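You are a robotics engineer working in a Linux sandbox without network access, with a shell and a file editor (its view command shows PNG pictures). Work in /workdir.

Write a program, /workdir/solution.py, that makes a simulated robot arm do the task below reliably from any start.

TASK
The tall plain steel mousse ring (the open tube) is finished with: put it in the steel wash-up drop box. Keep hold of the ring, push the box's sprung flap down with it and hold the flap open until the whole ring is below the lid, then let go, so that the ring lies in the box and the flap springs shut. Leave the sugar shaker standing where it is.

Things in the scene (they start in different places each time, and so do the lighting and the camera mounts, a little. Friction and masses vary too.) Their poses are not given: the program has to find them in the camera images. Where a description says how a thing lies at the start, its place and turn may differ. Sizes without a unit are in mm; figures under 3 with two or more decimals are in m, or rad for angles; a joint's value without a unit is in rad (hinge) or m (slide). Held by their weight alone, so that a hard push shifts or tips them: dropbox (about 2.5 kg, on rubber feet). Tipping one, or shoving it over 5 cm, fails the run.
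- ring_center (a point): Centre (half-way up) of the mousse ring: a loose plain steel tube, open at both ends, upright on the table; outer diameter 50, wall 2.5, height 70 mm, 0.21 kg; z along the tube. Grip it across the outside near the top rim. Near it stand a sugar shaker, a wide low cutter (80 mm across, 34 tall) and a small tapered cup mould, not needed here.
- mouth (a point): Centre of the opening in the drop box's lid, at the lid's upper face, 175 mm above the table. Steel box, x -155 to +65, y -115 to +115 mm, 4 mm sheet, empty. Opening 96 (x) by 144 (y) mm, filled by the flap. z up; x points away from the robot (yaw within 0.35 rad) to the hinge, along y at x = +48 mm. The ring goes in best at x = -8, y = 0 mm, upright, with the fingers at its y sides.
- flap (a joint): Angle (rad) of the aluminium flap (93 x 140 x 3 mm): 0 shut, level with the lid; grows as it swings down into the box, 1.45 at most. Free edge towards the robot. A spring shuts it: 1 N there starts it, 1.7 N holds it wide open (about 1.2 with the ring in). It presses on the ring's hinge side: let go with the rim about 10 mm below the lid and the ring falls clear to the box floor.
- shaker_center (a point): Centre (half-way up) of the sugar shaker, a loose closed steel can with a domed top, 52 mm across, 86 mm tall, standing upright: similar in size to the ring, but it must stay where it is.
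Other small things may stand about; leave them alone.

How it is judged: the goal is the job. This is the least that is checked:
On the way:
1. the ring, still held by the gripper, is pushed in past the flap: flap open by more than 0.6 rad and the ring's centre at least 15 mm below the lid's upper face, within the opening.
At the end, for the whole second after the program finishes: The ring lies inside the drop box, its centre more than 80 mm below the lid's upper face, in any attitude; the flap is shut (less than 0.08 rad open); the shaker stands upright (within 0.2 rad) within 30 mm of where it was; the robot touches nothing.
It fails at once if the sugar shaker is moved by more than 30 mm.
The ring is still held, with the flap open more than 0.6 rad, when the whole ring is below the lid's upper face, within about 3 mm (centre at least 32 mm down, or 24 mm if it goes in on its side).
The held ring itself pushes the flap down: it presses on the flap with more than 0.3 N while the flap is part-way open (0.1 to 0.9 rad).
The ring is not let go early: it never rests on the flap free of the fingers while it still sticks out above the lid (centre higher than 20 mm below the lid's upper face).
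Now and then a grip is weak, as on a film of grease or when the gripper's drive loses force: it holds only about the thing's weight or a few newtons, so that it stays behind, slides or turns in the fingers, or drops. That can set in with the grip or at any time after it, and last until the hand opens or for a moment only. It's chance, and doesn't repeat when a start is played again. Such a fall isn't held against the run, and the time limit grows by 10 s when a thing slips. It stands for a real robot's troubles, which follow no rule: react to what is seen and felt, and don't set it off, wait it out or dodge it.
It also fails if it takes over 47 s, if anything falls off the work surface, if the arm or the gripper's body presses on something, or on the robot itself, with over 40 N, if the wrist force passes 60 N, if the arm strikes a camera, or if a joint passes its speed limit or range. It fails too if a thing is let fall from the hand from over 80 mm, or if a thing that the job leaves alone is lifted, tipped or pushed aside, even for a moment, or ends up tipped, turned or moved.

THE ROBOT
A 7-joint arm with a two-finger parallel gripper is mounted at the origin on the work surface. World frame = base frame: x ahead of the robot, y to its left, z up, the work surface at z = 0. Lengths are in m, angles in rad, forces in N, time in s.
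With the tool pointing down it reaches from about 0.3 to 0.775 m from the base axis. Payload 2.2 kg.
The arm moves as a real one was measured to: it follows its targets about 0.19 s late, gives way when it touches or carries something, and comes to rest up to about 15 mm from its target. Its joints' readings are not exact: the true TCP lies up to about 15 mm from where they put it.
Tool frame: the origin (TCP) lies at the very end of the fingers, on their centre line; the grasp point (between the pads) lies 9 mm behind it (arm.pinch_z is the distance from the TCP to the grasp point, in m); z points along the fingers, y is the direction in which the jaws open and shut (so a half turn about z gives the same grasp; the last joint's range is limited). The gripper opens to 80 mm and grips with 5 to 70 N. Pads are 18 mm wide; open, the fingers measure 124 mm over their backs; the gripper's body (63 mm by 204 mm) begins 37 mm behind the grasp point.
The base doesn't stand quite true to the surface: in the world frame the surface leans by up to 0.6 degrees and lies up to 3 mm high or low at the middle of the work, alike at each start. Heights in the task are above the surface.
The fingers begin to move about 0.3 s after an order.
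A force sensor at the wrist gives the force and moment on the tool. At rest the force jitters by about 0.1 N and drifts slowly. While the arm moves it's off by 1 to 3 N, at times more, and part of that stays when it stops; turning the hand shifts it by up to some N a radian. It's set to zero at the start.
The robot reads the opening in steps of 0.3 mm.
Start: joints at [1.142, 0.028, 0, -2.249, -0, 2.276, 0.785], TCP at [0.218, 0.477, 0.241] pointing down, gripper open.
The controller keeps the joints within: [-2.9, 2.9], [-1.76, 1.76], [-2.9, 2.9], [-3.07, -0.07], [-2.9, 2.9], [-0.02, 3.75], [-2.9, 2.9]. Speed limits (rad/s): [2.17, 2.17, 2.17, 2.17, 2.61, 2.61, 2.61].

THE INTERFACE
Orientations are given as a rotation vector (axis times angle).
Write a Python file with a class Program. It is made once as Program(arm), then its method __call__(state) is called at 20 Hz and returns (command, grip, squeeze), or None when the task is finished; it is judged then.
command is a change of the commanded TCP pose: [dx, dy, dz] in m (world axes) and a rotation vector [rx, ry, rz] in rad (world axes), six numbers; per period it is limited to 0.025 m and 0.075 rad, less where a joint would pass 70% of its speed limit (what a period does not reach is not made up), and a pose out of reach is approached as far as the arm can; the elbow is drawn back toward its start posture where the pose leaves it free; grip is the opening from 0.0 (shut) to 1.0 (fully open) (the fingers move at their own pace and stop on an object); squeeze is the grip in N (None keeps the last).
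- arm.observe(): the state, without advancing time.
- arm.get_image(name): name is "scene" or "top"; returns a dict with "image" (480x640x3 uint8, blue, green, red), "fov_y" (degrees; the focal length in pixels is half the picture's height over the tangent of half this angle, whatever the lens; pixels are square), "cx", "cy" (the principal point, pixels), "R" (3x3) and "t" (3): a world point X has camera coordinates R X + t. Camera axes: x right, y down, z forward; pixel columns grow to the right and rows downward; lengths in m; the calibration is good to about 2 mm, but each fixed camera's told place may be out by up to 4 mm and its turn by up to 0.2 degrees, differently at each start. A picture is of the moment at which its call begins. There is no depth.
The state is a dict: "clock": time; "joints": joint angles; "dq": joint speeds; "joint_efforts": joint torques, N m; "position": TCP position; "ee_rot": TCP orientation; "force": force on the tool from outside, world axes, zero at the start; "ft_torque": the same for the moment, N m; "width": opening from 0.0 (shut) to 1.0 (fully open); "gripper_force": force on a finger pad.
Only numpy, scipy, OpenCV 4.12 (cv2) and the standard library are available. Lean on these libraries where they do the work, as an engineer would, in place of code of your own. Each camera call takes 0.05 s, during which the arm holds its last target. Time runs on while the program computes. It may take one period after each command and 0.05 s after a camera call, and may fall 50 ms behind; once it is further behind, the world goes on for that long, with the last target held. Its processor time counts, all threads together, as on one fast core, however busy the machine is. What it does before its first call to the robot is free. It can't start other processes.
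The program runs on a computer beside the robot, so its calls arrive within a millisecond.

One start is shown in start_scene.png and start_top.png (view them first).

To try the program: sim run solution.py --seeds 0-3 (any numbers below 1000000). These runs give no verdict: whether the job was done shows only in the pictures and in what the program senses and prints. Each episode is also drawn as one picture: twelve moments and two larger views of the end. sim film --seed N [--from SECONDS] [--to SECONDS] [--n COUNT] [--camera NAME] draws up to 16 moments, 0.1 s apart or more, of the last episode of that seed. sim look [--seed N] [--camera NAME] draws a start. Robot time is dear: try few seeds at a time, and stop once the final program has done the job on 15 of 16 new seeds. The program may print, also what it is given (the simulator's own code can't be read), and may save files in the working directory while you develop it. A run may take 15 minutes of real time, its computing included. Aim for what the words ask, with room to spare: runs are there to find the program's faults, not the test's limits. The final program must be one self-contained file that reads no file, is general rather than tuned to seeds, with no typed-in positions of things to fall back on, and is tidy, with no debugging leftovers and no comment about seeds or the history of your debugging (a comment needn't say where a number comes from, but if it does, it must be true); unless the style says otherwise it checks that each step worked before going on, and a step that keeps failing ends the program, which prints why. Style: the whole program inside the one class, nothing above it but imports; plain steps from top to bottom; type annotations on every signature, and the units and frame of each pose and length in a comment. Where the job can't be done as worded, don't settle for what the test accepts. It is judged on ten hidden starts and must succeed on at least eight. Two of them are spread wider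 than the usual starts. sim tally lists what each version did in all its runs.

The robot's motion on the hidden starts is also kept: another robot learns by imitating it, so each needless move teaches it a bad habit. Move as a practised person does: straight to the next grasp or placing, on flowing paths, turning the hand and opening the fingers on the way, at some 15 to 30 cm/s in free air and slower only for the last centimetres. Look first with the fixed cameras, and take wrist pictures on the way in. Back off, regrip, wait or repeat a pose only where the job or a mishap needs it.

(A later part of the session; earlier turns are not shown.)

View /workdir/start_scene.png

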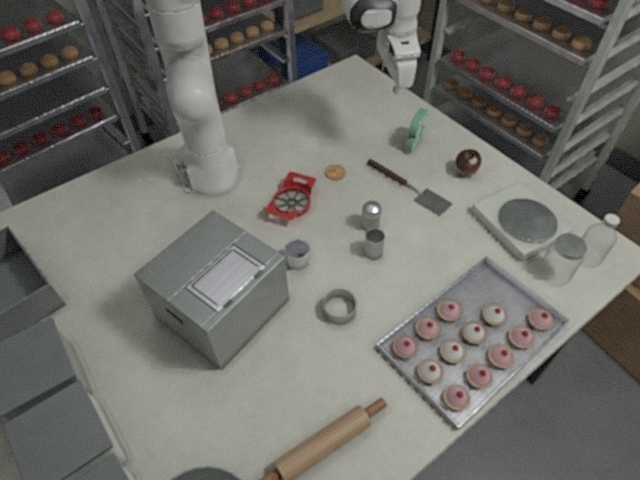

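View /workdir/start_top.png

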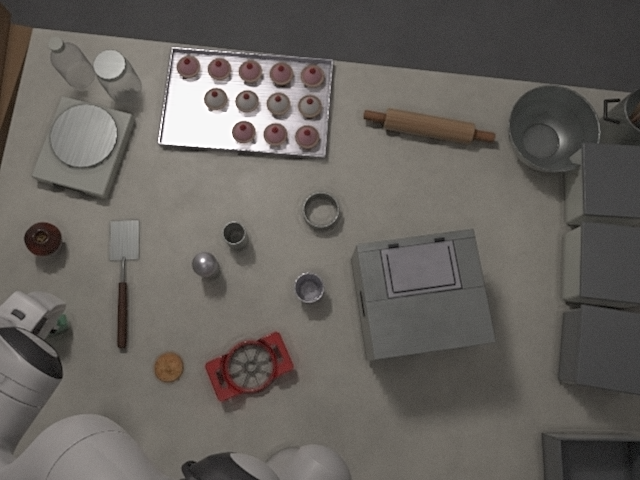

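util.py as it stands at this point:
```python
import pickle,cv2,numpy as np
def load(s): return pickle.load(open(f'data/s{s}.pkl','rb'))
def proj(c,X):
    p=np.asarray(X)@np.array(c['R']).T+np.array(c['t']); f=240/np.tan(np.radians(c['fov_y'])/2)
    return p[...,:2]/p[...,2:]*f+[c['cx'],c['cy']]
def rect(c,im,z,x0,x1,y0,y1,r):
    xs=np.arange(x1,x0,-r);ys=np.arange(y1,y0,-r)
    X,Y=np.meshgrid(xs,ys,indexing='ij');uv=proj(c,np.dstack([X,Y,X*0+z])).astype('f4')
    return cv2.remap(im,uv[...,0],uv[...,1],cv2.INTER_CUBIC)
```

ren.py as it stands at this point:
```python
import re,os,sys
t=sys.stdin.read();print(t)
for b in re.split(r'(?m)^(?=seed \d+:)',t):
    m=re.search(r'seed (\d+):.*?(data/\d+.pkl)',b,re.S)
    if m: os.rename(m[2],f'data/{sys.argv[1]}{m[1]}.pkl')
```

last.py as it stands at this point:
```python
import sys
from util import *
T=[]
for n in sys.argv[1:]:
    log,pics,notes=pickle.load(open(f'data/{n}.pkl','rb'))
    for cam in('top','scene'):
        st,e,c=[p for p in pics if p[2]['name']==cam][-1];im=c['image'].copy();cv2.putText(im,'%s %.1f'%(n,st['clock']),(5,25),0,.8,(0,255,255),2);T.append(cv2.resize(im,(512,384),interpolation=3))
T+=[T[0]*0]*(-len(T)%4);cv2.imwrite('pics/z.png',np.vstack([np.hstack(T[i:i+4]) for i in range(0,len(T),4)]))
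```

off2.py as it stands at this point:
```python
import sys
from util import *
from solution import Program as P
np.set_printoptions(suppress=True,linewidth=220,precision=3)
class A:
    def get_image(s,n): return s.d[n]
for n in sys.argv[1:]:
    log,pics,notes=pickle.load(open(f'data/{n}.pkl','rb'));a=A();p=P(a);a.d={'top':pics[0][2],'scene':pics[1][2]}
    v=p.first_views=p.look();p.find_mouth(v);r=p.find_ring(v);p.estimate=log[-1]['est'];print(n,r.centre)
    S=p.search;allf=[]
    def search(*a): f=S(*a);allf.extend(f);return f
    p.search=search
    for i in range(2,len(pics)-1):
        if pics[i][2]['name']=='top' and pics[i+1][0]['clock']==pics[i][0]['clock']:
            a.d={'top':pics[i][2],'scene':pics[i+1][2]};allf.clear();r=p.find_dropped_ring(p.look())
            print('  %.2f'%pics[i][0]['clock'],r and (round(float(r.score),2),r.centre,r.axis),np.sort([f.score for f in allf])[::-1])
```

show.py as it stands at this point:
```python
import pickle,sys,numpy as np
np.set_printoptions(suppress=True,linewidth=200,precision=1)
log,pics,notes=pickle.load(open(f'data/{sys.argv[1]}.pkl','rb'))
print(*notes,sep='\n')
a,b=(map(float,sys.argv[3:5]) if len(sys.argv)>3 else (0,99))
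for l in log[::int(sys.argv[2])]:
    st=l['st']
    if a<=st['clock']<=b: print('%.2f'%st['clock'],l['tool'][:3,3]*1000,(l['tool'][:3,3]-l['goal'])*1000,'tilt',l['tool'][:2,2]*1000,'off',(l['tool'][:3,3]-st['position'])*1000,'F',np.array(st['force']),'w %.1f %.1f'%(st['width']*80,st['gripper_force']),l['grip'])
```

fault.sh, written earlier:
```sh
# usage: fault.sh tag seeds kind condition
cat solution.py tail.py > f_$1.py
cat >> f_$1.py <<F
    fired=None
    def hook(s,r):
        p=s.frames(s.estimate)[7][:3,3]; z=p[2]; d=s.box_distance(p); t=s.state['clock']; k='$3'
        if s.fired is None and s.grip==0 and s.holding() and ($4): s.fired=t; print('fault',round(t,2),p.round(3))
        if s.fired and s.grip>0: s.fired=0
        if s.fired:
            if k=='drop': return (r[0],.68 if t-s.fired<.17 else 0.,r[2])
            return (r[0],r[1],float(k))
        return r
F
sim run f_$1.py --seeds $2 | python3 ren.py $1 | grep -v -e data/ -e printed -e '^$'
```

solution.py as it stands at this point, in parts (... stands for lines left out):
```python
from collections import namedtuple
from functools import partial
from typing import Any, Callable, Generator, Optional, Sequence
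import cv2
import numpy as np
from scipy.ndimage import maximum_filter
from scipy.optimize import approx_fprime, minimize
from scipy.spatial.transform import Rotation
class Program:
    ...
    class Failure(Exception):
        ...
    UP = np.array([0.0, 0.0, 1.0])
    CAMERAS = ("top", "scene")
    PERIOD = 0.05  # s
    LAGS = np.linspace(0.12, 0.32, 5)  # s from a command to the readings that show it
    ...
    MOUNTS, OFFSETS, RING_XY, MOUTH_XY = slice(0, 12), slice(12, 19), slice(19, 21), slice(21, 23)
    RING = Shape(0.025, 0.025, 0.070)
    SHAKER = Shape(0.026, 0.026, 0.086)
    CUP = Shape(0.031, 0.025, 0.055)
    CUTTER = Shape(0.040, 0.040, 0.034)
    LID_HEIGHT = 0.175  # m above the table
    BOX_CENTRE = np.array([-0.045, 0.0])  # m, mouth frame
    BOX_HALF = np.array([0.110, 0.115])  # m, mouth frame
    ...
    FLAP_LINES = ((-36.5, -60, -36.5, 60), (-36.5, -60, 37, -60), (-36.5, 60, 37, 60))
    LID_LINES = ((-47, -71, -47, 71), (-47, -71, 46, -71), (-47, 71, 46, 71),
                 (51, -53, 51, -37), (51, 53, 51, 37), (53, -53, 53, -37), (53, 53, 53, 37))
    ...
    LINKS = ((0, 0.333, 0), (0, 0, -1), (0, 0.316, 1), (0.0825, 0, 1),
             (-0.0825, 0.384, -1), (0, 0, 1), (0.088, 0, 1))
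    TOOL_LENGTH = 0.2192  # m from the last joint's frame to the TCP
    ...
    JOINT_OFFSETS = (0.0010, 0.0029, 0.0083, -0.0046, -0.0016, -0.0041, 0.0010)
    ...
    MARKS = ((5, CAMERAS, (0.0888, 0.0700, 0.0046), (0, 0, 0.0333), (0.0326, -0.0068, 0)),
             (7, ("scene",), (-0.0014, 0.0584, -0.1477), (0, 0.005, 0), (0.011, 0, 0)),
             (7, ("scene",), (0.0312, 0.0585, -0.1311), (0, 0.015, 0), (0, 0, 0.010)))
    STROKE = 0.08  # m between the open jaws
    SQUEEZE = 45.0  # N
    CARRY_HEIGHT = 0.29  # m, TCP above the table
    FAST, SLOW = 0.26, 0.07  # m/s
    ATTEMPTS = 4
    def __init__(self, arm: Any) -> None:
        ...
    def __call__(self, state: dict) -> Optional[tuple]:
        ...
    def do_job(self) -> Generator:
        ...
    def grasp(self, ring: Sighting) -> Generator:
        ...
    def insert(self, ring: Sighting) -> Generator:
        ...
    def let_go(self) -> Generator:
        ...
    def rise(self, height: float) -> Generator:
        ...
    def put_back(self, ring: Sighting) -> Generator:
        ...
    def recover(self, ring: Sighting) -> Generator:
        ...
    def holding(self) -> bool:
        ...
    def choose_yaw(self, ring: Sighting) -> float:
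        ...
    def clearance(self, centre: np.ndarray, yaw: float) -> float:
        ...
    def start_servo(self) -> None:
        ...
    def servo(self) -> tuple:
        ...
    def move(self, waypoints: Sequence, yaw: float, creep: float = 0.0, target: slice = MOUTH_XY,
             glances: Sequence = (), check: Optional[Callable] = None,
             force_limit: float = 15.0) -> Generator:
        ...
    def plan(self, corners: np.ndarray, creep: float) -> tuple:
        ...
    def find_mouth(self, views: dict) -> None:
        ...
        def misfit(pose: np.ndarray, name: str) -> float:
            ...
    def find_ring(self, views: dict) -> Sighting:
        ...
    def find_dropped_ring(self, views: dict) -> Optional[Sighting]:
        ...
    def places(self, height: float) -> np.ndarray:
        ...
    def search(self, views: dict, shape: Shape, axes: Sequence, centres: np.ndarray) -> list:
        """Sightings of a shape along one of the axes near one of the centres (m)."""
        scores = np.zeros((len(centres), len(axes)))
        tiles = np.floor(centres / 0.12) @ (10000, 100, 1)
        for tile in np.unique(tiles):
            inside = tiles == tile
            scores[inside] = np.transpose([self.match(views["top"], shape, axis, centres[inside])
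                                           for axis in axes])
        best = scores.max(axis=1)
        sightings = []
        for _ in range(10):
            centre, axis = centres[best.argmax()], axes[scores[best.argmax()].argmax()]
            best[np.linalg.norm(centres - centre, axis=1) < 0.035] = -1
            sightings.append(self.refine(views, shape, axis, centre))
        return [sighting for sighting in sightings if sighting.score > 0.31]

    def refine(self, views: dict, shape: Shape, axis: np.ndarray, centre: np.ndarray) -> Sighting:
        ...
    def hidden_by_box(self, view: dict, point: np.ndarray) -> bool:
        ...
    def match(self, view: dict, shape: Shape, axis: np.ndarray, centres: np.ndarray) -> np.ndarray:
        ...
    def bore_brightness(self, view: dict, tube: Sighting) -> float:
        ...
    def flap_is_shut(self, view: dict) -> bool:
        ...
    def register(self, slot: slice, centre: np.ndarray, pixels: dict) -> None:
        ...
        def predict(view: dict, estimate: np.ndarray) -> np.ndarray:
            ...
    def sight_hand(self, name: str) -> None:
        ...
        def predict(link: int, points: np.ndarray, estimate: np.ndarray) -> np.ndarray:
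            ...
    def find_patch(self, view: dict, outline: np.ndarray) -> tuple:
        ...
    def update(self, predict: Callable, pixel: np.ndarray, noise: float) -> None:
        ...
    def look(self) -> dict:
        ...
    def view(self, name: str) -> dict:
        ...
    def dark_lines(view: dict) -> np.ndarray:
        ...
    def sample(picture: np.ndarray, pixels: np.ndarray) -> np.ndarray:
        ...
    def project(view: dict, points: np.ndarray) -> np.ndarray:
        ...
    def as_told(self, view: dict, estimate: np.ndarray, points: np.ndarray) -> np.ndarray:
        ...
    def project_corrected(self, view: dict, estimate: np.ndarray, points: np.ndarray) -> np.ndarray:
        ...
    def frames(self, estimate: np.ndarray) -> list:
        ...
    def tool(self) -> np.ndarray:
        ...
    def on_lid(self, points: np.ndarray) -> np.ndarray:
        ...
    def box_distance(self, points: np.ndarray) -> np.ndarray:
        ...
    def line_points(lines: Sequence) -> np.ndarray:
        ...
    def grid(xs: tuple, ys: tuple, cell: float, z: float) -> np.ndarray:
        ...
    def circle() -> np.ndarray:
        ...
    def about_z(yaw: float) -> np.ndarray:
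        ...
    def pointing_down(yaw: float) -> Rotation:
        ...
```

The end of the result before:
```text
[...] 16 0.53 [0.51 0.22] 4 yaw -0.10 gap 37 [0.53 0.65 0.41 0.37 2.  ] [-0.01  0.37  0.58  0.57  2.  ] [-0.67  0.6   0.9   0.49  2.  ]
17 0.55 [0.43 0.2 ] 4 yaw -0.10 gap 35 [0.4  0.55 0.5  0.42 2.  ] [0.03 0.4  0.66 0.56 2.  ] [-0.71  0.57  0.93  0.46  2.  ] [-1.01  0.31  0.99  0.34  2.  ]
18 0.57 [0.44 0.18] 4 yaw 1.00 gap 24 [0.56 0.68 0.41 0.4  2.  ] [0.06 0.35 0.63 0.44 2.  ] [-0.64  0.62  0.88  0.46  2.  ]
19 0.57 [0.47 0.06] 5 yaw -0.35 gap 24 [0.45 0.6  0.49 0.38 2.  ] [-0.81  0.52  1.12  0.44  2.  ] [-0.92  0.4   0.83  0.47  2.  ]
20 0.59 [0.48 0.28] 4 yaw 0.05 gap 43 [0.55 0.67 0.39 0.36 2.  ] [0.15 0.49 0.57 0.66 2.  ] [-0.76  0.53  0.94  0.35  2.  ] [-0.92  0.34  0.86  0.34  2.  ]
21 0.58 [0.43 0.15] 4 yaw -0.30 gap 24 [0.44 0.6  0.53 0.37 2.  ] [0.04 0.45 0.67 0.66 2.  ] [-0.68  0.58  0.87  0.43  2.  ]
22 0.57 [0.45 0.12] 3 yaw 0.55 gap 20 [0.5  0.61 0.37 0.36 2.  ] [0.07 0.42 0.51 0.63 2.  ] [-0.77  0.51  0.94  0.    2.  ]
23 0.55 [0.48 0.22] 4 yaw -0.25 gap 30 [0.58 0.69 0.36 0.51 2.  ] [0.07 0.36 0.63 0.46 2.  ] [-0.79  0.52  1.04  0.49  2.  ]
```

```bash
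cd /workdir; cat > off3.py <<'E'
from util import *
from solution import Program as P
np.set_printoptions(suppress=True,linewidth=220,precision=3)
class A:
    def get_image(s,n): return s.d[n]
T=[]
for n,c0 in (('A8',(.42,.337,.025)),('A9',(.452,.228,.025)),('B10',(.498,.225,.025)),('B11',(.433,.236,.025)),('C0',(.618,-.29,.2))):
    log,pics,notes=pickle.load(open(f'data/{n}.pkl','rb'));a=A();p=P(a);a.d={'top':pics[0][2],'scene':pics[1][2]}
    v=p.first_views=p.look();p.find_mouth(v);p.estimate=log[-1]['est']
    i=[i for i in range(2,len(pics)-1) if pics[i][2]['name']=='top' and pics[i+1][0]['clock']==pics[i][0]['clock']][0]
    a.d={'top':pics[i][2],'scene':pics[i+1][2]};v=p.look()
    rs=[p.refine(v,p.RING,p.about_z(h)[:,0],np.array(c0)) for h in np.arange(0,3.14,.04)];r=max(rs,key=lambda r:r.score);print(n,r.score,r.centre,r.axis)
    row=[]
    for c in v.values():
        u=proj(c,r.centre).astype(int)-32;im=cv2.convertScaleAbs(cv2.warpAffine(c['image'],np.array([[6,0,-6*u[0]],[0,6,-6*u[1]]],float),(384,384),flags=2),alpha=1.4)
        C=p.circle()@np.array([p.UP,np.cross(p.UP,r.axis)])*.025
        for q in (p.project_corrected(c,p.estimate,r.centre+np.vstack([C+r.axis*.035,C-r.axis*.035]))-u)*6: cv2.circle(im,tuple(map(int,q)),1,(0,0,255),-1)
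        row.append(im)
    T.append(np.vstack(row))
cv2.imwrite('pics/z.png',np.hstack(T))
E
python3 off3.py
```

View /workdir/pics/z.png

```text
A8 0.44345054 [0.421 0.338 0.025] [-0.069  0.998  0.   ]
A9 0.5051832 [0.448 0.229 0.025] [0.091 0.996 0.   ]
B10 0.33402207 [0.5   0.225 0.025] [0.362 0.932 0.   ]
B11 0.43576095 [0.438 0.236 0.025] [0.13  0.991 0.   ]
C0 0.426674 [ 0.618 -0.291  0.2  ] [-0.813  0.582  0.   ]
```

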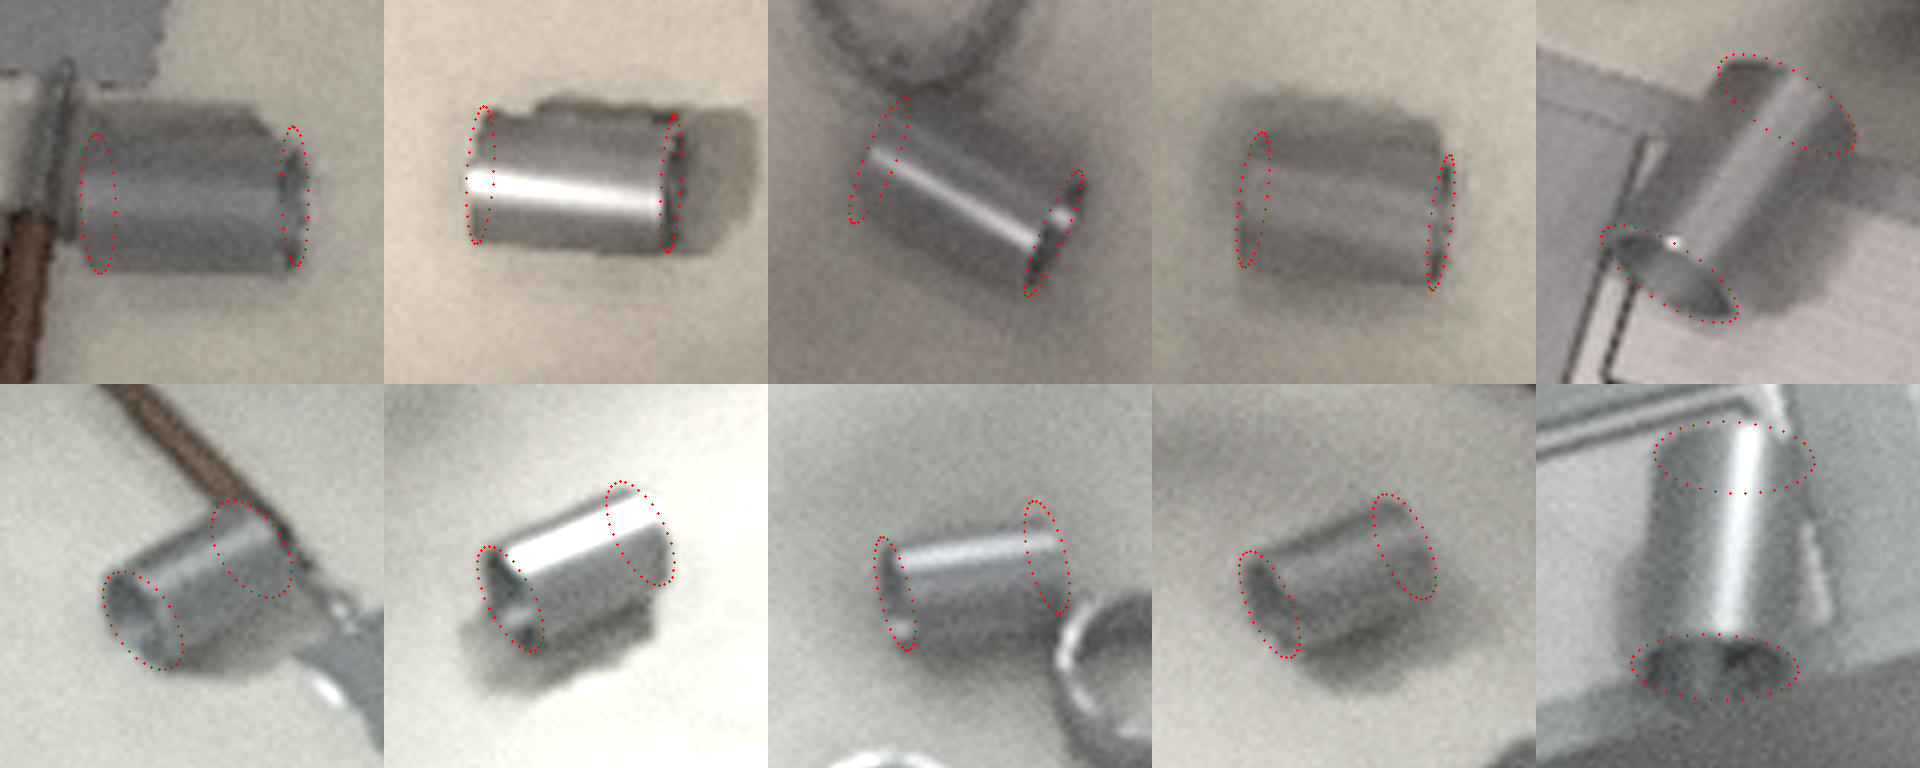

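```bash
cd /workdir; sed -i 's/sighting.score > 0.31\]/sighting.score > 0.28]/' solution.py; (bash fault.sh A 8-8 drop 'z>.07'; bash fault.sh B 10-11 drop 'z>.25'; bash fault.sh C 0-0 drop 'd<.04'; bash fault.sh D 6-6 drop 'True'
cat solution.py tail.py > f_G.py; cat >> f_G.py <<'E'
    n=0
    def on_lid(s,p):
        s.n+=1
        return super().on_lid(p+([-.04,0,0] if s.n==1 else 0))
E
sim run f_G.py --seeds 7 | python3 ren.py G) | grep -v -e data/ -e printed -e '^$' -e drawn; python3 summ.py A8 B10 B11 C0 D6 G7; python3 last.py A8 B10 B11 C0 D6 G7; sim tally | tail -7
```

View /workdir/pics/z.png

```text
seed 8: ran (18.23 s, 0.68 s of it while the program computed)
  peaks (forces smoothed over 0.04 s; joint_speed as a share of its limit): {'wrist_N': 6.75, 'joint_speed': 0.6}
    fault 4.22 [0.423 0.271 0.074]
    The ring slipped or the way was blocked; looking for it again.
    The ring is in the box and the flap is shut.
1 run
seed 10: ran (10.87 s, 1.02 s of it while the program computed)
  peaks (forces smoothed over 0.04 s; joint_speed as a share of its limit): {'wrist_N': 3.38, 'joint_speed': 0.32}
    fault 5.03 [0.423 0.262 0.252]
    The ring slipped or the way was blocked; looking for it again.
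    Stopped: the dropped ring is not to be seen at rest, and the flap is shut.
seed 11: stopped at 47.00 s: out of time (47.0 s, 1.35 s of it while the program computed)
  peaks (forces smoothed over 0.04 s; joint_speed as a share of its limit): {'wrist_N': 17.51, 'joint_speed': 0.62}
    fault 5.22 [0.372 0.248 0.251]
    The ring slipped or the way was blocked; looking for it again.
    The ring slipped or the way was blocked; looking for it again.
    The ring slipped or the way was blocked; looking for it again.
2 run
seed 0: ran (23.77 s, 0.72 s of it while the program computed)
  peaks (forces smoothed over 0.04 s; joint_speed as a share of its limit): {'wrist_N': 5.14, 'joint_speed': 0.39}
    fault 6.36 [ 0.528 -0.154  0.291]
    The ring slipped or the way was blocked; looking for it again.
    The ring is in the box and the flap is shut.
1 run
seed 6: ran (19.64 s, 0.59 s of it while the program computed)
  peaks (forces smoothed over 0.04 s; joint_speed as a share of its limit): {'wrist_N': 3.9, 'joint_speed': 0.27}
    fault 4.23 [0.567 0.141 0.053]
    The ring slipped or the way was blocked; looking for it again.
    The ring is in the box and the flap is shut.
1 run
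seed 7: ran (24.09 s, 0.64 s of it while the program computed)
  peaks (forces smoothed over 0.04 s; joint_speed as a share of its limit): {'wrist_N': 3.89, 'joint_speed': 0.36}
    The ring slipped or the way was blocked; looking for it again.
    The ring slipped or the way was blocked; looking for it again.
    The ring is in the box and the flap is shut.
1 run
A8 grasp [418.6 268.   53.5] [-0.5  0.7] yaw 0.20 w [48.5 49.8] g [40.3 45. ] low 134.7 [-9.9 -1.8] [-3.5  1.5] T 16.9
B10 grasp [415.7 277.2  53.7] [-0.2  0.8] yaw -0.25 w [49. 49.] g [45. 45.] low 238.1 [0 0] [0 0] T 9.6
B11 grasp [362.8 262.7  53.7] [-0.5  0.1] yaw -0.30 w [48.8 48.8] g [45. 45.] low 238.1 [0 0] [0 0] T 9.8
C0 grasp [461.8 165.5  53.7] [0.7 0.9] yaw -0.35 w [48.3 49.8] g [39.6 45. ] low 134.5 [-10.2  -0. ] [-5.1  3.3] T 22.4
D6 grasp [566.7 141.4  52.9] [1.8 1.4] yaw 0.55 w [48.3 49.5] g [ 2.2 46.2] low 144.2 [-11.9  -1.3] [-7.8  1.5] T 18.3
G7 grasp [513.5  -9.   52.5] [1.7 0. ] yaw 0.95 w [48.3 50.3] g [ 1.1 45. ] low 144.0 [-10.2  -0.6] [-5.5  0. ] T 22.7
version 9, f_E.py: 1 runs, on seeds 5; peak wrist force 7 N, highest fall 60 mm, largest shift of a thing to be left alone 0 mm
version 10, f_A.py: 1 runs, on seeds 8; peak wrist force 7 N, highest fall 94 mm, largest shift of a thing to be left alone 0 mm
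version 11, f_B.py: 2 runs, on seeds 10-11; peak wrist force 18 N, highest fall 202 mm, largest shift of a thing to be left alone 0 mm
version 12, f_C.py: 1 runs, on seeds 0; peak wrist force 5 N, highest fall 82 mm, largest shift of a thing to be left alone 0 mm
version 13, f_D.py: 1 runs, on seeds 6; peak wrist force 4 N, highest fall 41 mm, largest shift of a thing to be left alone 0 mm
version 14, f_G.py: 1 runs, on seeds 7; peak wrist force 4 N, highest fall 43 mm, largest shift of a thing to be left alone 0 mm
The program as it stands hasn't run.
```

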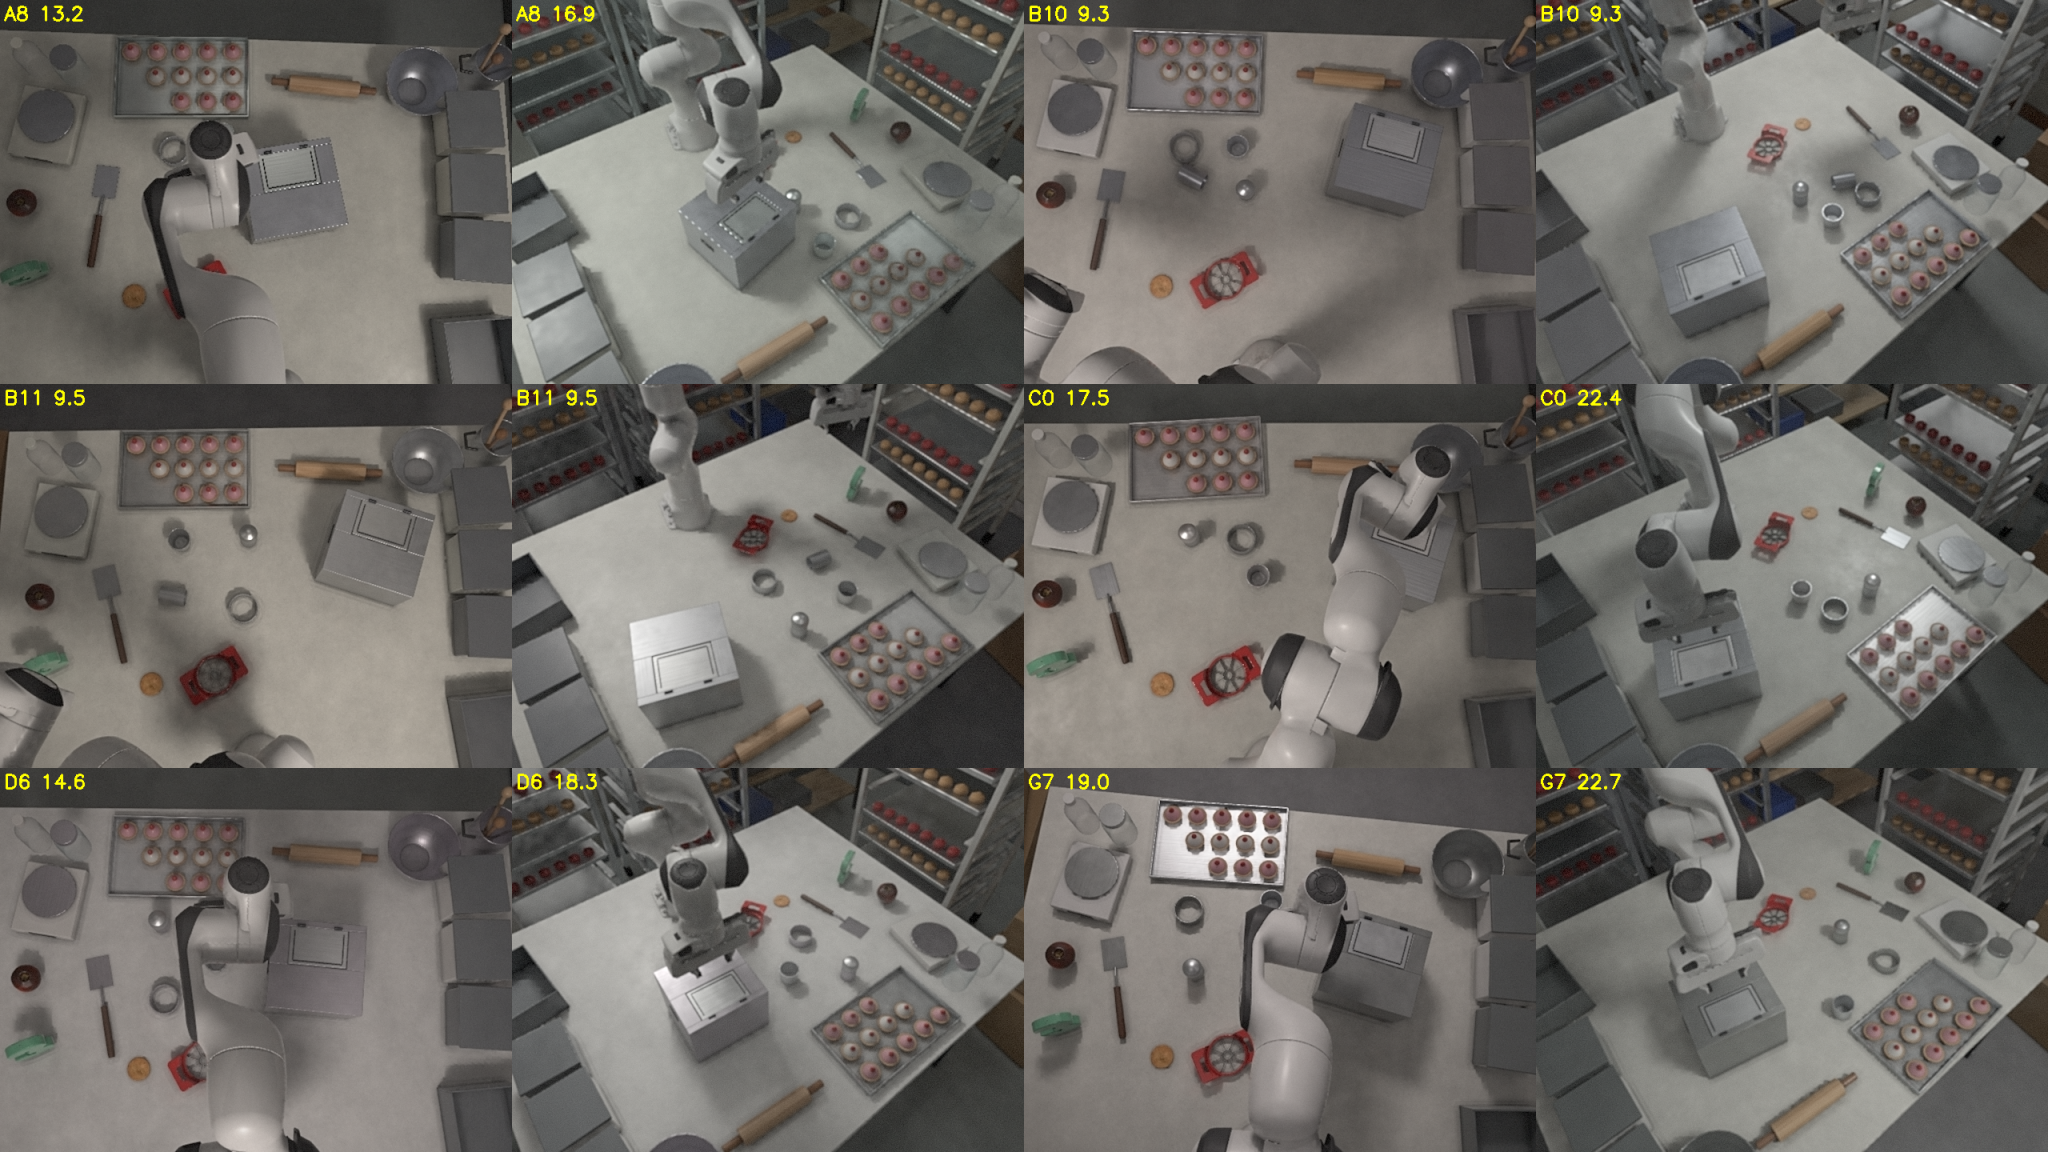

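```bash
cd /workdir; sim tally | sed -n 4,9p; python3 off2.py B10 D6 G7; python3 show.py G7 4 3.6 17 | grep -v '^(' | sed 's/off \[[^]]*\]//;s/tilt \[[^]]*\]//'; sim film --seed 11 --from 11 --to 21 --n 12; cp $(ls -t pics/part_11* | head -1) pics/z2.png; python3 - <<'E'
from util import *
T=[]
for n in('D6','G7','r2'):
    log,pics,notes=pickle.load(open(f'data/{n}.pkl','rb'))
    for st,e,c in pics[5:]:
        if c['name']=='scene' and .75<st['width']<.9 and st['position'][2]<.2:
            u=proj(c,np.r_[e[19:21],.05]).astype(int)-50;T.append(cv2.warpAffine(c['image'],np.array([[4,0,-4*u[0]],[0,4,-4*u[1]]],float),(400,400),flags=2));print(n,st['clock'],st['position'])
cv2.imwrite('pics/z.png',np.hstack(T))
E
```

View /workdir/pics/z.png

View /workdir/pics/z2.png

```text
version 5, f_A.py: 2 runs, on seeds 8-9; peak wrist force 12 N, highest fall 98 mm, largest shift of a thing to be left alone 0 mm
version 6, f_B.py: 2 runs, on seeds 10-11; peak wrist force 4 N, highest fall 207 mm, largest shift of a thing to be left alone 0 mm
version 7, f_C.py: 2 runs, on seeds 0-1; peak wrist force 4 N, highest fall 43 mm, largest shift of a thing to be left alone 0 mm
version 8, f_E.py: 1 runs, on seeds 3; peak wrist force 4 N, highest fall 57 mm, largest shift of a thing to be left alone 0 mm
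version 9, f_E.py: 1 runs, on seeds 5; peak wrist force 7 N, highest fall 60 mm, largest shift of a thing to be left alone 0 mm
version 10, f_A.py: 1 runs, on seeds 8; peak wrist force 7 N, highest fall 94 mm, largest shift of a thing to be left alone 0 mm
B10 [0.416 0.278 0.035]
  8.22 (0.3, array([0.507, 0.221, 0.025]), array([0.383, 0.924, 0.   ])) [0.296]
  8.50 None []
  8.74 None []
  9.01 None []
  9.28 None []
D6 [0.563 0.14  0.035]
  8.58 (0.6, array([0.566, 0.139, 0.035]), array([0., 0., 1.])) [0.597]
  8.84 (0.6, array([0.566, 0.139, 0.035]), array([0., 0., 1.])) [0.601 0.311]
G7 [ 0.509 -0.008  0.035]
  9.40 (0.65, array([ 0.52 , -0.012,  0.035]), array([0., 0., 1.])) [0.647]
  9.65 (0.64, array([ 0.519, -0.012,  0.035]), array([0., 0., 1.])) [0.64]
3.65 [511.2  -9.5  71.7] [-0.6 -0.4 13.2]   F [ 0.1  0.  -0.1] w 80.0 0.0 1.0
3.85 [511.7 -10.4  63.4] [-0.1 -1.4  8.4]   F [-0.1 -0.4  0.5] w 80.0 0.0 1.0
4.05 [510.6  -8.8  53.6] [-1.3  0.3 -1.4]   F [ 0.1  0.2 -0.6] w 80.0 0.0 0.0
4.25 [512.2  -8.5  52.4] [ 0.4  0.5 -2.6]   F [-0.2 -0.4 -0.1] w 80.0 0.0 0.0
4.45 [513.4  -9.1  52.8] [ 1.5 -0.  -2.2]   F [ 0.1  0.  -0.2] w 64.4 0.0 0.0
4.65 [513.4  -9.   52.5] [ 1.6  0.  -6.1]   F [-0.7 -0.   2.6] w 49.5 45.0 0.0
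4.85 [513.9  -9.3  53.2] [  2.1  -0.3 -33.3]   F [-0.2 -0.  -0.9] w 50.3 6.6 0.0
5.05 [519.3  -8.5  69.3] [  7.5   0.5 -67.4]   F [-0.3  0.6 -2. ] w 48.3 5.2 0.0
5.25 [521.6  -9.8 115.4] [  9.8  -0.8 -21.3]   F [ 0.8 -0.7  1.6] w 10.8 0.0 0.85
5.45 [520.8  -9.1 143.4] [ 9.  -0.1  6.7]   F [ 0.3 -0.   1.6] w 2.5 0.0 0.85
5.65 [513.2  -9.1 138.1] [ 1.3 -0.1  1.4]   F [-0.3 -0.5 -0.3] w 21.1 0.0 0.85
5.85 [511.3  -8.1 135.8] [-0.5  0.9 -0.9]   F [-0.1 -0.1  0.1] w 41.0 0.0 0.85
6.05 [511.2  -8.9 135.6] [-0.6  0.2 -2. ]   F [ 0.2 -0.1 -0. ] w 60.8 0.0 0.85
6.25 [511.3  -9.2 135.6] [-0.5 -0.1 -9.4]   F [-0.2  0.   0.1] w 67.9 0.0 0.85
6.50 [514.4  -8.8 140.7] [  2.6   0.3 -26.2]   F [ 0.2 -0.3  0.1] w 67.9 0.0 0.85
6.70 [514.3  -8.7 156.4] [  2.5   0.4 -57.3]   F [-0.4 -0.4 -1.2] w 67.9 0.0 0.85
6.90 [517.   -8.3 200.2] [  9.1  -5.7 -54.2]   F [ 0.2 -0.2 -0.4] w 67.9 0.0 0.85
7.10 [513.6  -3.9 251.1] [ 22.3 -28.4 -28.3]   F [ 0.2 -0.7  1.5] w 67.9 0.0 0.85
7.30 [500.3  19.2 280.7] [ 35.5 -48.3  -8.7]   F [ 0.9 -1.2  1.6] w 67.9 0.0 0.85
7.50 [476.9  63.1 289.2] [ 39.3 -48.8  -0.8]   F [-0.2 -0.3  0.1] w 67.9 0.0 0.85
7.70 [446.7 108.5 290. ] [ 36.3 -47.6   0. ]   F [0.4 0.5 0. ] w 67.9 0.0 0.85
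7.90 [416.8 149.9 290.9] [ 33.7 -50.6   0.9]   F [ 0.  -0.  -0.2] w 67.9 0.0 0.85
8.10 [388.  194.2 291.2] [ 32.  -50.5   1.2]   F [-0.4  0.2  0. ] w 67.9 0.0 0.85
8.30 [359.4 239.  290.8] [ 30.7 -50.1   0.8]   F [ 0.3 -0.1  0.1] w 67.9 0.0 0.85
8.50 [328.7 280.  289.3] [ 27.2 -53.4  -0.7]   F [-0.1  0.1 -0.3] w 67.9 0.0 0.85
8.70 [298.9 320.5 292.5] [ 24.6 -57.2   2.5]   F [ 0.3 -0.7 -0.5] w 67.9 0.0 0.85
8.90 [271.9 364.7 294.5] [ 24.8 -57.3   4.5]   F [-0.  -0.4  0.3] w 67.9 0.0 0.85
9.10 [244.2 410.3 292.7] [ 20.8 -50.2   2.7]   F [ 0.5 -0.3 -1.4] w 67.9 0.0 0.85
9.30 [220.2 452.2 292. ] [  6.1 -23.6   2. ]   F [-0.6  0.5  0.1] w 67.9 0.0 0.85
9.94 [212.5 477.9 288.9] [-5.1  7.8  0.3]   F [-0.1 -0.1  0.2] w 67.9 0.0 1.0
10.14 [215.1 476.1 288.5] [-20.7  35.2   6.2]   F [-0.9  0.9  0.2] w 67.9 0.0 1.0
10.34 [233.9 452.6 281.3] [-28.9  55.    8.3]   F [-1.   0.8 -0.6] w 77.9 0.0 1.0
10.54 [262.7 408.6 272.9] [-27.2  54.3   9.1]   F [-0.1 -0.5  1.2] w 80.0 0.0 1.0
10.74 [288.7 362.  265. ] [-28.2  51.1  10.6]   F [-0.4  0.1  0.3] w 80.0 0.0 1.0
10.94 [313.3 317.7 256.2] [-30.7  50.3  11.1]   F [ 0.1 -0.5 -0.4] w 80.0 0.0 1.0
11.14 [340.6 273.5 246.8] [-30.5  49.5  11. ]   F [-0.2  0.3 -1.2] w 80.0 0.0 1.0
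11.34 [366.9 229.3 238.5] [-31.3  48.6  12. ]   F [ 0.6 -0.1  0.2] w 80.0 0.0 1.0
11.54 [391.3 185.1 232.7] [-33.9  47.9  15.5]   F [-0.8 -0.3  0.2] w 80.0 0.0 1.0
11.74 [414.7 141.7 221.8] [-37.6  47.9  13.9]   F [-0.7 -1.1  0.2] w 80.0 0.0 1.0
11.99 [447.2  89.4 209.8] [-38.5  49.2  16.8]   F [ 0.3  0.2 -0.1] w 80.0 0.0 1.0
12.24 [480.5  38.2 197.1] [-32.1  41.1  36.3]   F [-0.   1.1  1. ] w 80.0 0.0 1.0
12.49 [508.3  -6.6 164.1] [-10.7   6.4  51.2]   F [-0.  -0.6  1. ] w 80.0 0.0 1.0
12.69 [516.6 -15.4 121.8] [-2.4 -2.4 33.7]   F [-0.2 -0.1  0. ] w 80.0 0.0 1.0
12.89 [516.  -11.   85.8] [-3.   2.1 11.7]   F [-0.5  0.4 -0.6] w 80.0 0.0 1.0
13.09 [518.1 -12.6  73.7] [-0.9  0.4 13.6]   F [-0.2 -0.   0.4] w 80.0 0.0 1.0
13.29 [518.5 -14.2  65.1] [-0.5 -1.2 10.1]   F [ 0.6 -0.5  0.3] w 80.0 0.0 1.0
13.49 [517.4 -12.7  54.1] [-1.6  0.4 -0.9]   F [ 0.1 -0.1 -0.2] w 80.0 0.0 0.0
13.69 [519.2 -12.4  52.5] [ 0.2  0.6 -2.5]   F [ 0.  -0.3 -0. ] w 80.0 0.0 0.0
13.89 [520.5 -13.   53.1] [ 1.5  0.1 -1.9]   F [ 0.  -0.2 -0. ] w 64.4 0.0 0.0
14.09 [520.5 -12.3  52.9] [ 1.5  0.7 -3.6]   F [-0.3 -0.2  1.3] w 48.8 45.0 0.0
14.29 [520.8 -12.7  53. ] [  1.8   0.4 -23.9]   F [-0.1  0.  -0.6] w 48.5 9.0 0.0
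14.49 [524.7 -12.5  62. ] [  5.7   0.6 -61.7]   F [-0.9 -0.2 -2.2] w 48.5 7.1 0.0
14.69 [527.8 -13.4 102. ] [  8.8  -0.4 -34.7]   F [ 0.  -0.   0.1] w 21.4 0.0 0.85
14.89 [529.  -13.3 141. ] [10.  -0.3  4.3]   F [0.3 0.  2.1] w 0.5 0.0 0.85
15.09 [522.2 -13.5 140.1] [ 3.2 -0.4  3.3]   F [ 0.2 -0.4  0.7] w 16.1 0.0 0.85
15.29 [518.5 -13.  135.8] [-0.6  0.1 -0.9]   F [ 0.2 -0.5 -0.1] w 36.0 0.0 0.85
15.49 [518.4 -11.9 135.7] [-0.6  1.1 -1. ]   F [-0.1 -0.2 -0. ] w 55.8 0.0 0.85
15.69 [518.4 -12.8 135.6] [-0.6  0.2 -9.3]   F [-0.1 -0.4 -0.2] w 67.6 0.0 0.85
15.94 [521.1 -12.9 139.4] [-0.4  0.8  8.1]   F [-0.1 -0.1  0.2] w 67.9 0.0 1.0
16.14 [520.5 -11.4 137.9] [-5.1  3.5 40.1]   F [0.1 0.4 1.3] w 67.9 0.0 1.0
16.34 [519.3 -14.4 113.5] [-6.7  0.6 32.1]   F [-0.5 -0.8 -0.5] w 79.2 0.0 1.0
16.54 [520.1 -15.8  83.3] [-5.9 -0.8 16. ]   F [ 0.4  0.3 -0.6] w 80.0 0.0 1.0
16.74 [523.4 -14.4  68.9] [-2.6  0.6 13.6]   F [ 0.3 -0.  -0.1] w 80.0 0.0 1.0
16.94 [523.8 -15.   59.9] [-2.2  0.   4.9]   F [-0.4 -0.2  0. ] w 80.0 0.0 1.0
picture: /workdir/pics/part_1_11.png
D6 5.7833 [0.57273158 0.13483245 0.13192009]
G7 6.3 [ 0.51606287 -0.01383442  0.14003375]
G7 15.7917 [ 0.52313711 -0.01790767  0.14008474]
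r2 6.575 [0.63506468 0.00925142 0.13900154]
ls: cannot access 'pics/part_11*': No such file or directory
cp: missing destination file operand after 'pics/z2.png'
Try 'cp --help' for more information.
```

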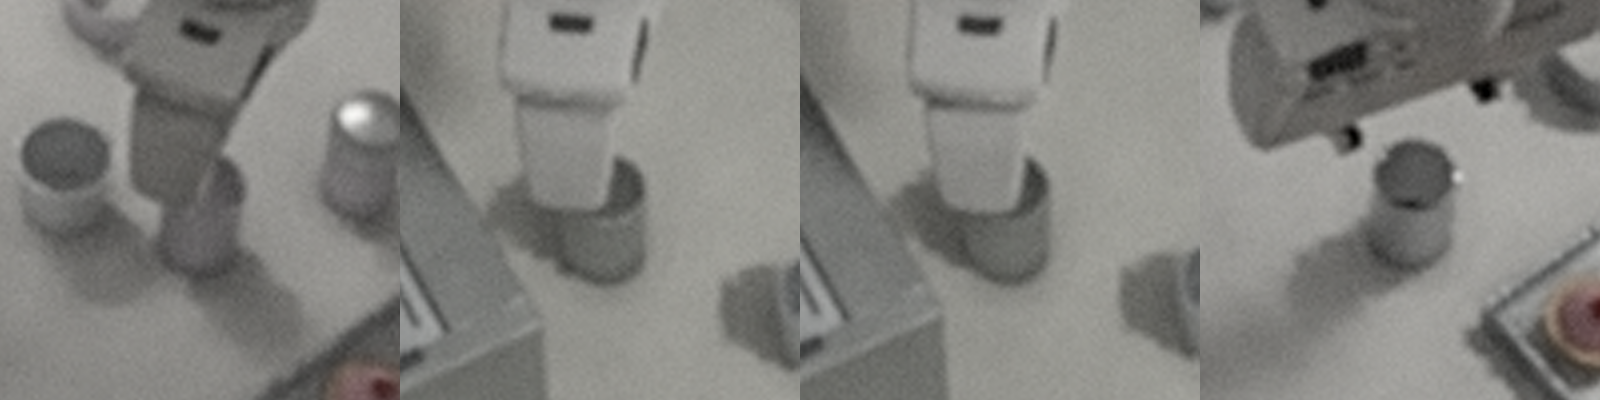

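```text
The path /workdir/pics/z2.png does not exist. Please provide a valid path.
```

View /workdir/pics/part_1_11.png

```bash
cd /workdir; python3 show.py C0 2 19.5 22 | grep -v '^(' | sed 's/off \[[^]]*\]//;s/tilt \[[^]]*\]//'
```

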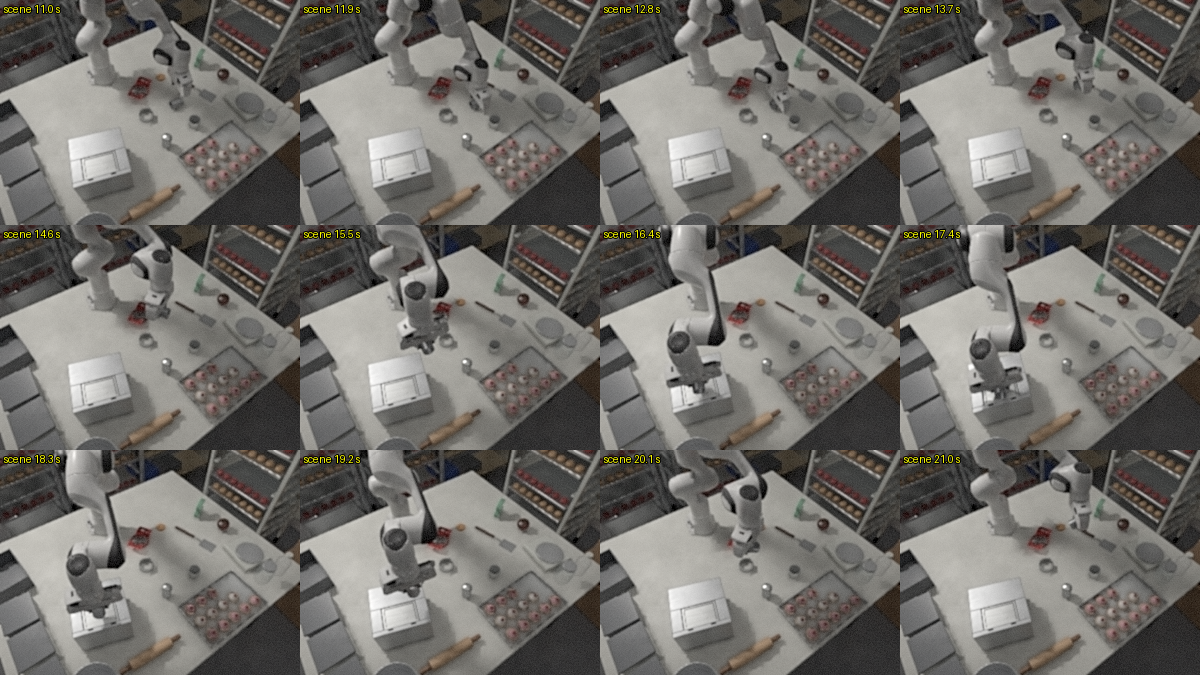

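```text
19.52 [ 570.3 -317.5  184.5] [-0.4  1.4 19.4]   F [-0.3 -0.4  3.1] w 49.5 45.0 0.0
19.62 [ 570.6 -317.6  182.3] [-0.1  1.4 24.2]   F [ 0.1 -0.   4. ] w 49.5 45.0 0.0
19.72 [ 571.1 -317.7  178.4] [ 0.4  1.2 27.3]   F [-0.6 -0.6  5.4] w 49.5 45.0 0.0
19.82 [ 569.9 -317.8  171.4] [-0.8  1.1 27.2]   F [-1.8 -0.7  3.9] w 49.5 45.0 0.0
19.92 [ 567.4 -317.5  160.9] [-3.4  1.5 19.9]   F [-1.8 -0.8  1.6] w 49.5 45.0 0.0
20.02 [ 565.9 -317.3  149. ] [-4.8  1.7  8. ]   F [-1.8 -0.3 -0.9] w 49.5 45.0 0.0
20.12 [ 566.  -317.1  139.3] [-4.7  1.8 -1.7]   F [-1.2 -0.8 -1.4] w 49.5 45.0 0.0
20.22 [ 566.4 -316.8  134.7] [-4.3  2.1 -6.3]   F [-1.4 -0.8 -1.7] w 49.5 45.0 0.0
20.32 [ 566.7 -316.8  134.7] [-4.   2.1 -6.3]   F [-1.3 -0.7 -1.6] w 49.5 45.0 0.0
20.42 [ 567. -317.  135.] [-3.7  2.  -6. ]   F [-1.4 -0.6 -1.7] w 49.5 45.0 0.0
20.52 [ 567.4 -317.2  135.4] [-3.4  1.7 -5.6]   F [-1.5 -0.6 -1.7] w 49.5 45.0 0.0
20.62 [ 567.7 -317.4  135.8] [-3.1  1.6 -5.2]   F [-1.2 -0.4 -1.9] w 49.5 45.0 0.0
20.72 [ 567.9 -317.5  136. ] [-2.8  1.4 -5. ]   F [-1.4 -0.4 -1.9] w 49.5 45.0 0.0
20.82 [ 568.1 -317.7  136.3] [-2.6  1.3 -4.7]   F [-1.4 -0.4 -1.7] w 49.5 45.0 0.0
20.92 [ 568.3 -317.8  136.5] [-2.4  1.1 -4.5]   F [-1.8 -0.3 -1.9] w 49.5 45.0 0.0
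21.02 [ 568.5 -317.9  136.7] [-2.2  1.  -4.3]   F [-1.7 -0.2 -1.6] w 49.5 45.0 0.85
21.12 [ 568.7 -318.   136.9] [-2.   0.9 -4.1]   F [-1.6 -0.1 -1.9] w 49.5 45.0 0.85
21.22 [ 568.9 -318.2  137.2] [-1.9  0.8 -3.8]   F [-1.3 -0.5 -1.6] w 49.5 45.0 0.85
21.32 [ 569.  -318.2  137.4] [-1.7  0.7 -3.6]   F [-1.7 -0.1 -2.1] w 49.5 45.0 0.85
21.42 [ 570.6 -318.9  138.8] [-0.2  0.  -2.2]   F [ 1.  -0.9  0. ] w 55.8 0.0 0.85
21.52 [ 573.1 -319.7  141.8] [ 2.4 -0.7 -2.7]   F [ 0.  -0.4  1.7] w 64.9 1.0 0.85
21.62 [ 573.9 -319.3  143.6] [  3.2  -0.4 -11.4]   F [-1.6  0.7  0.3] w 67.6 1.1 0.85
21.72 [ 574.1 -319.6  144.6] [  3.4  -0.6 -27.9]   F [-1.4  0.6 -0.2] w 67.9 1.1 0.85
21.82 [ 574.2 -320.3  148.7] [  3.5  -1.3 -48. ]   F [-0.7  0.2 -0.6] w 67.9 1.0 0.85
21.92 [ 573.7 -320.9  160.6] [  3.   -1.9 -62.1]   F [-0.9 -0.3 -0.1] w 67.9 0.6 0.85
```

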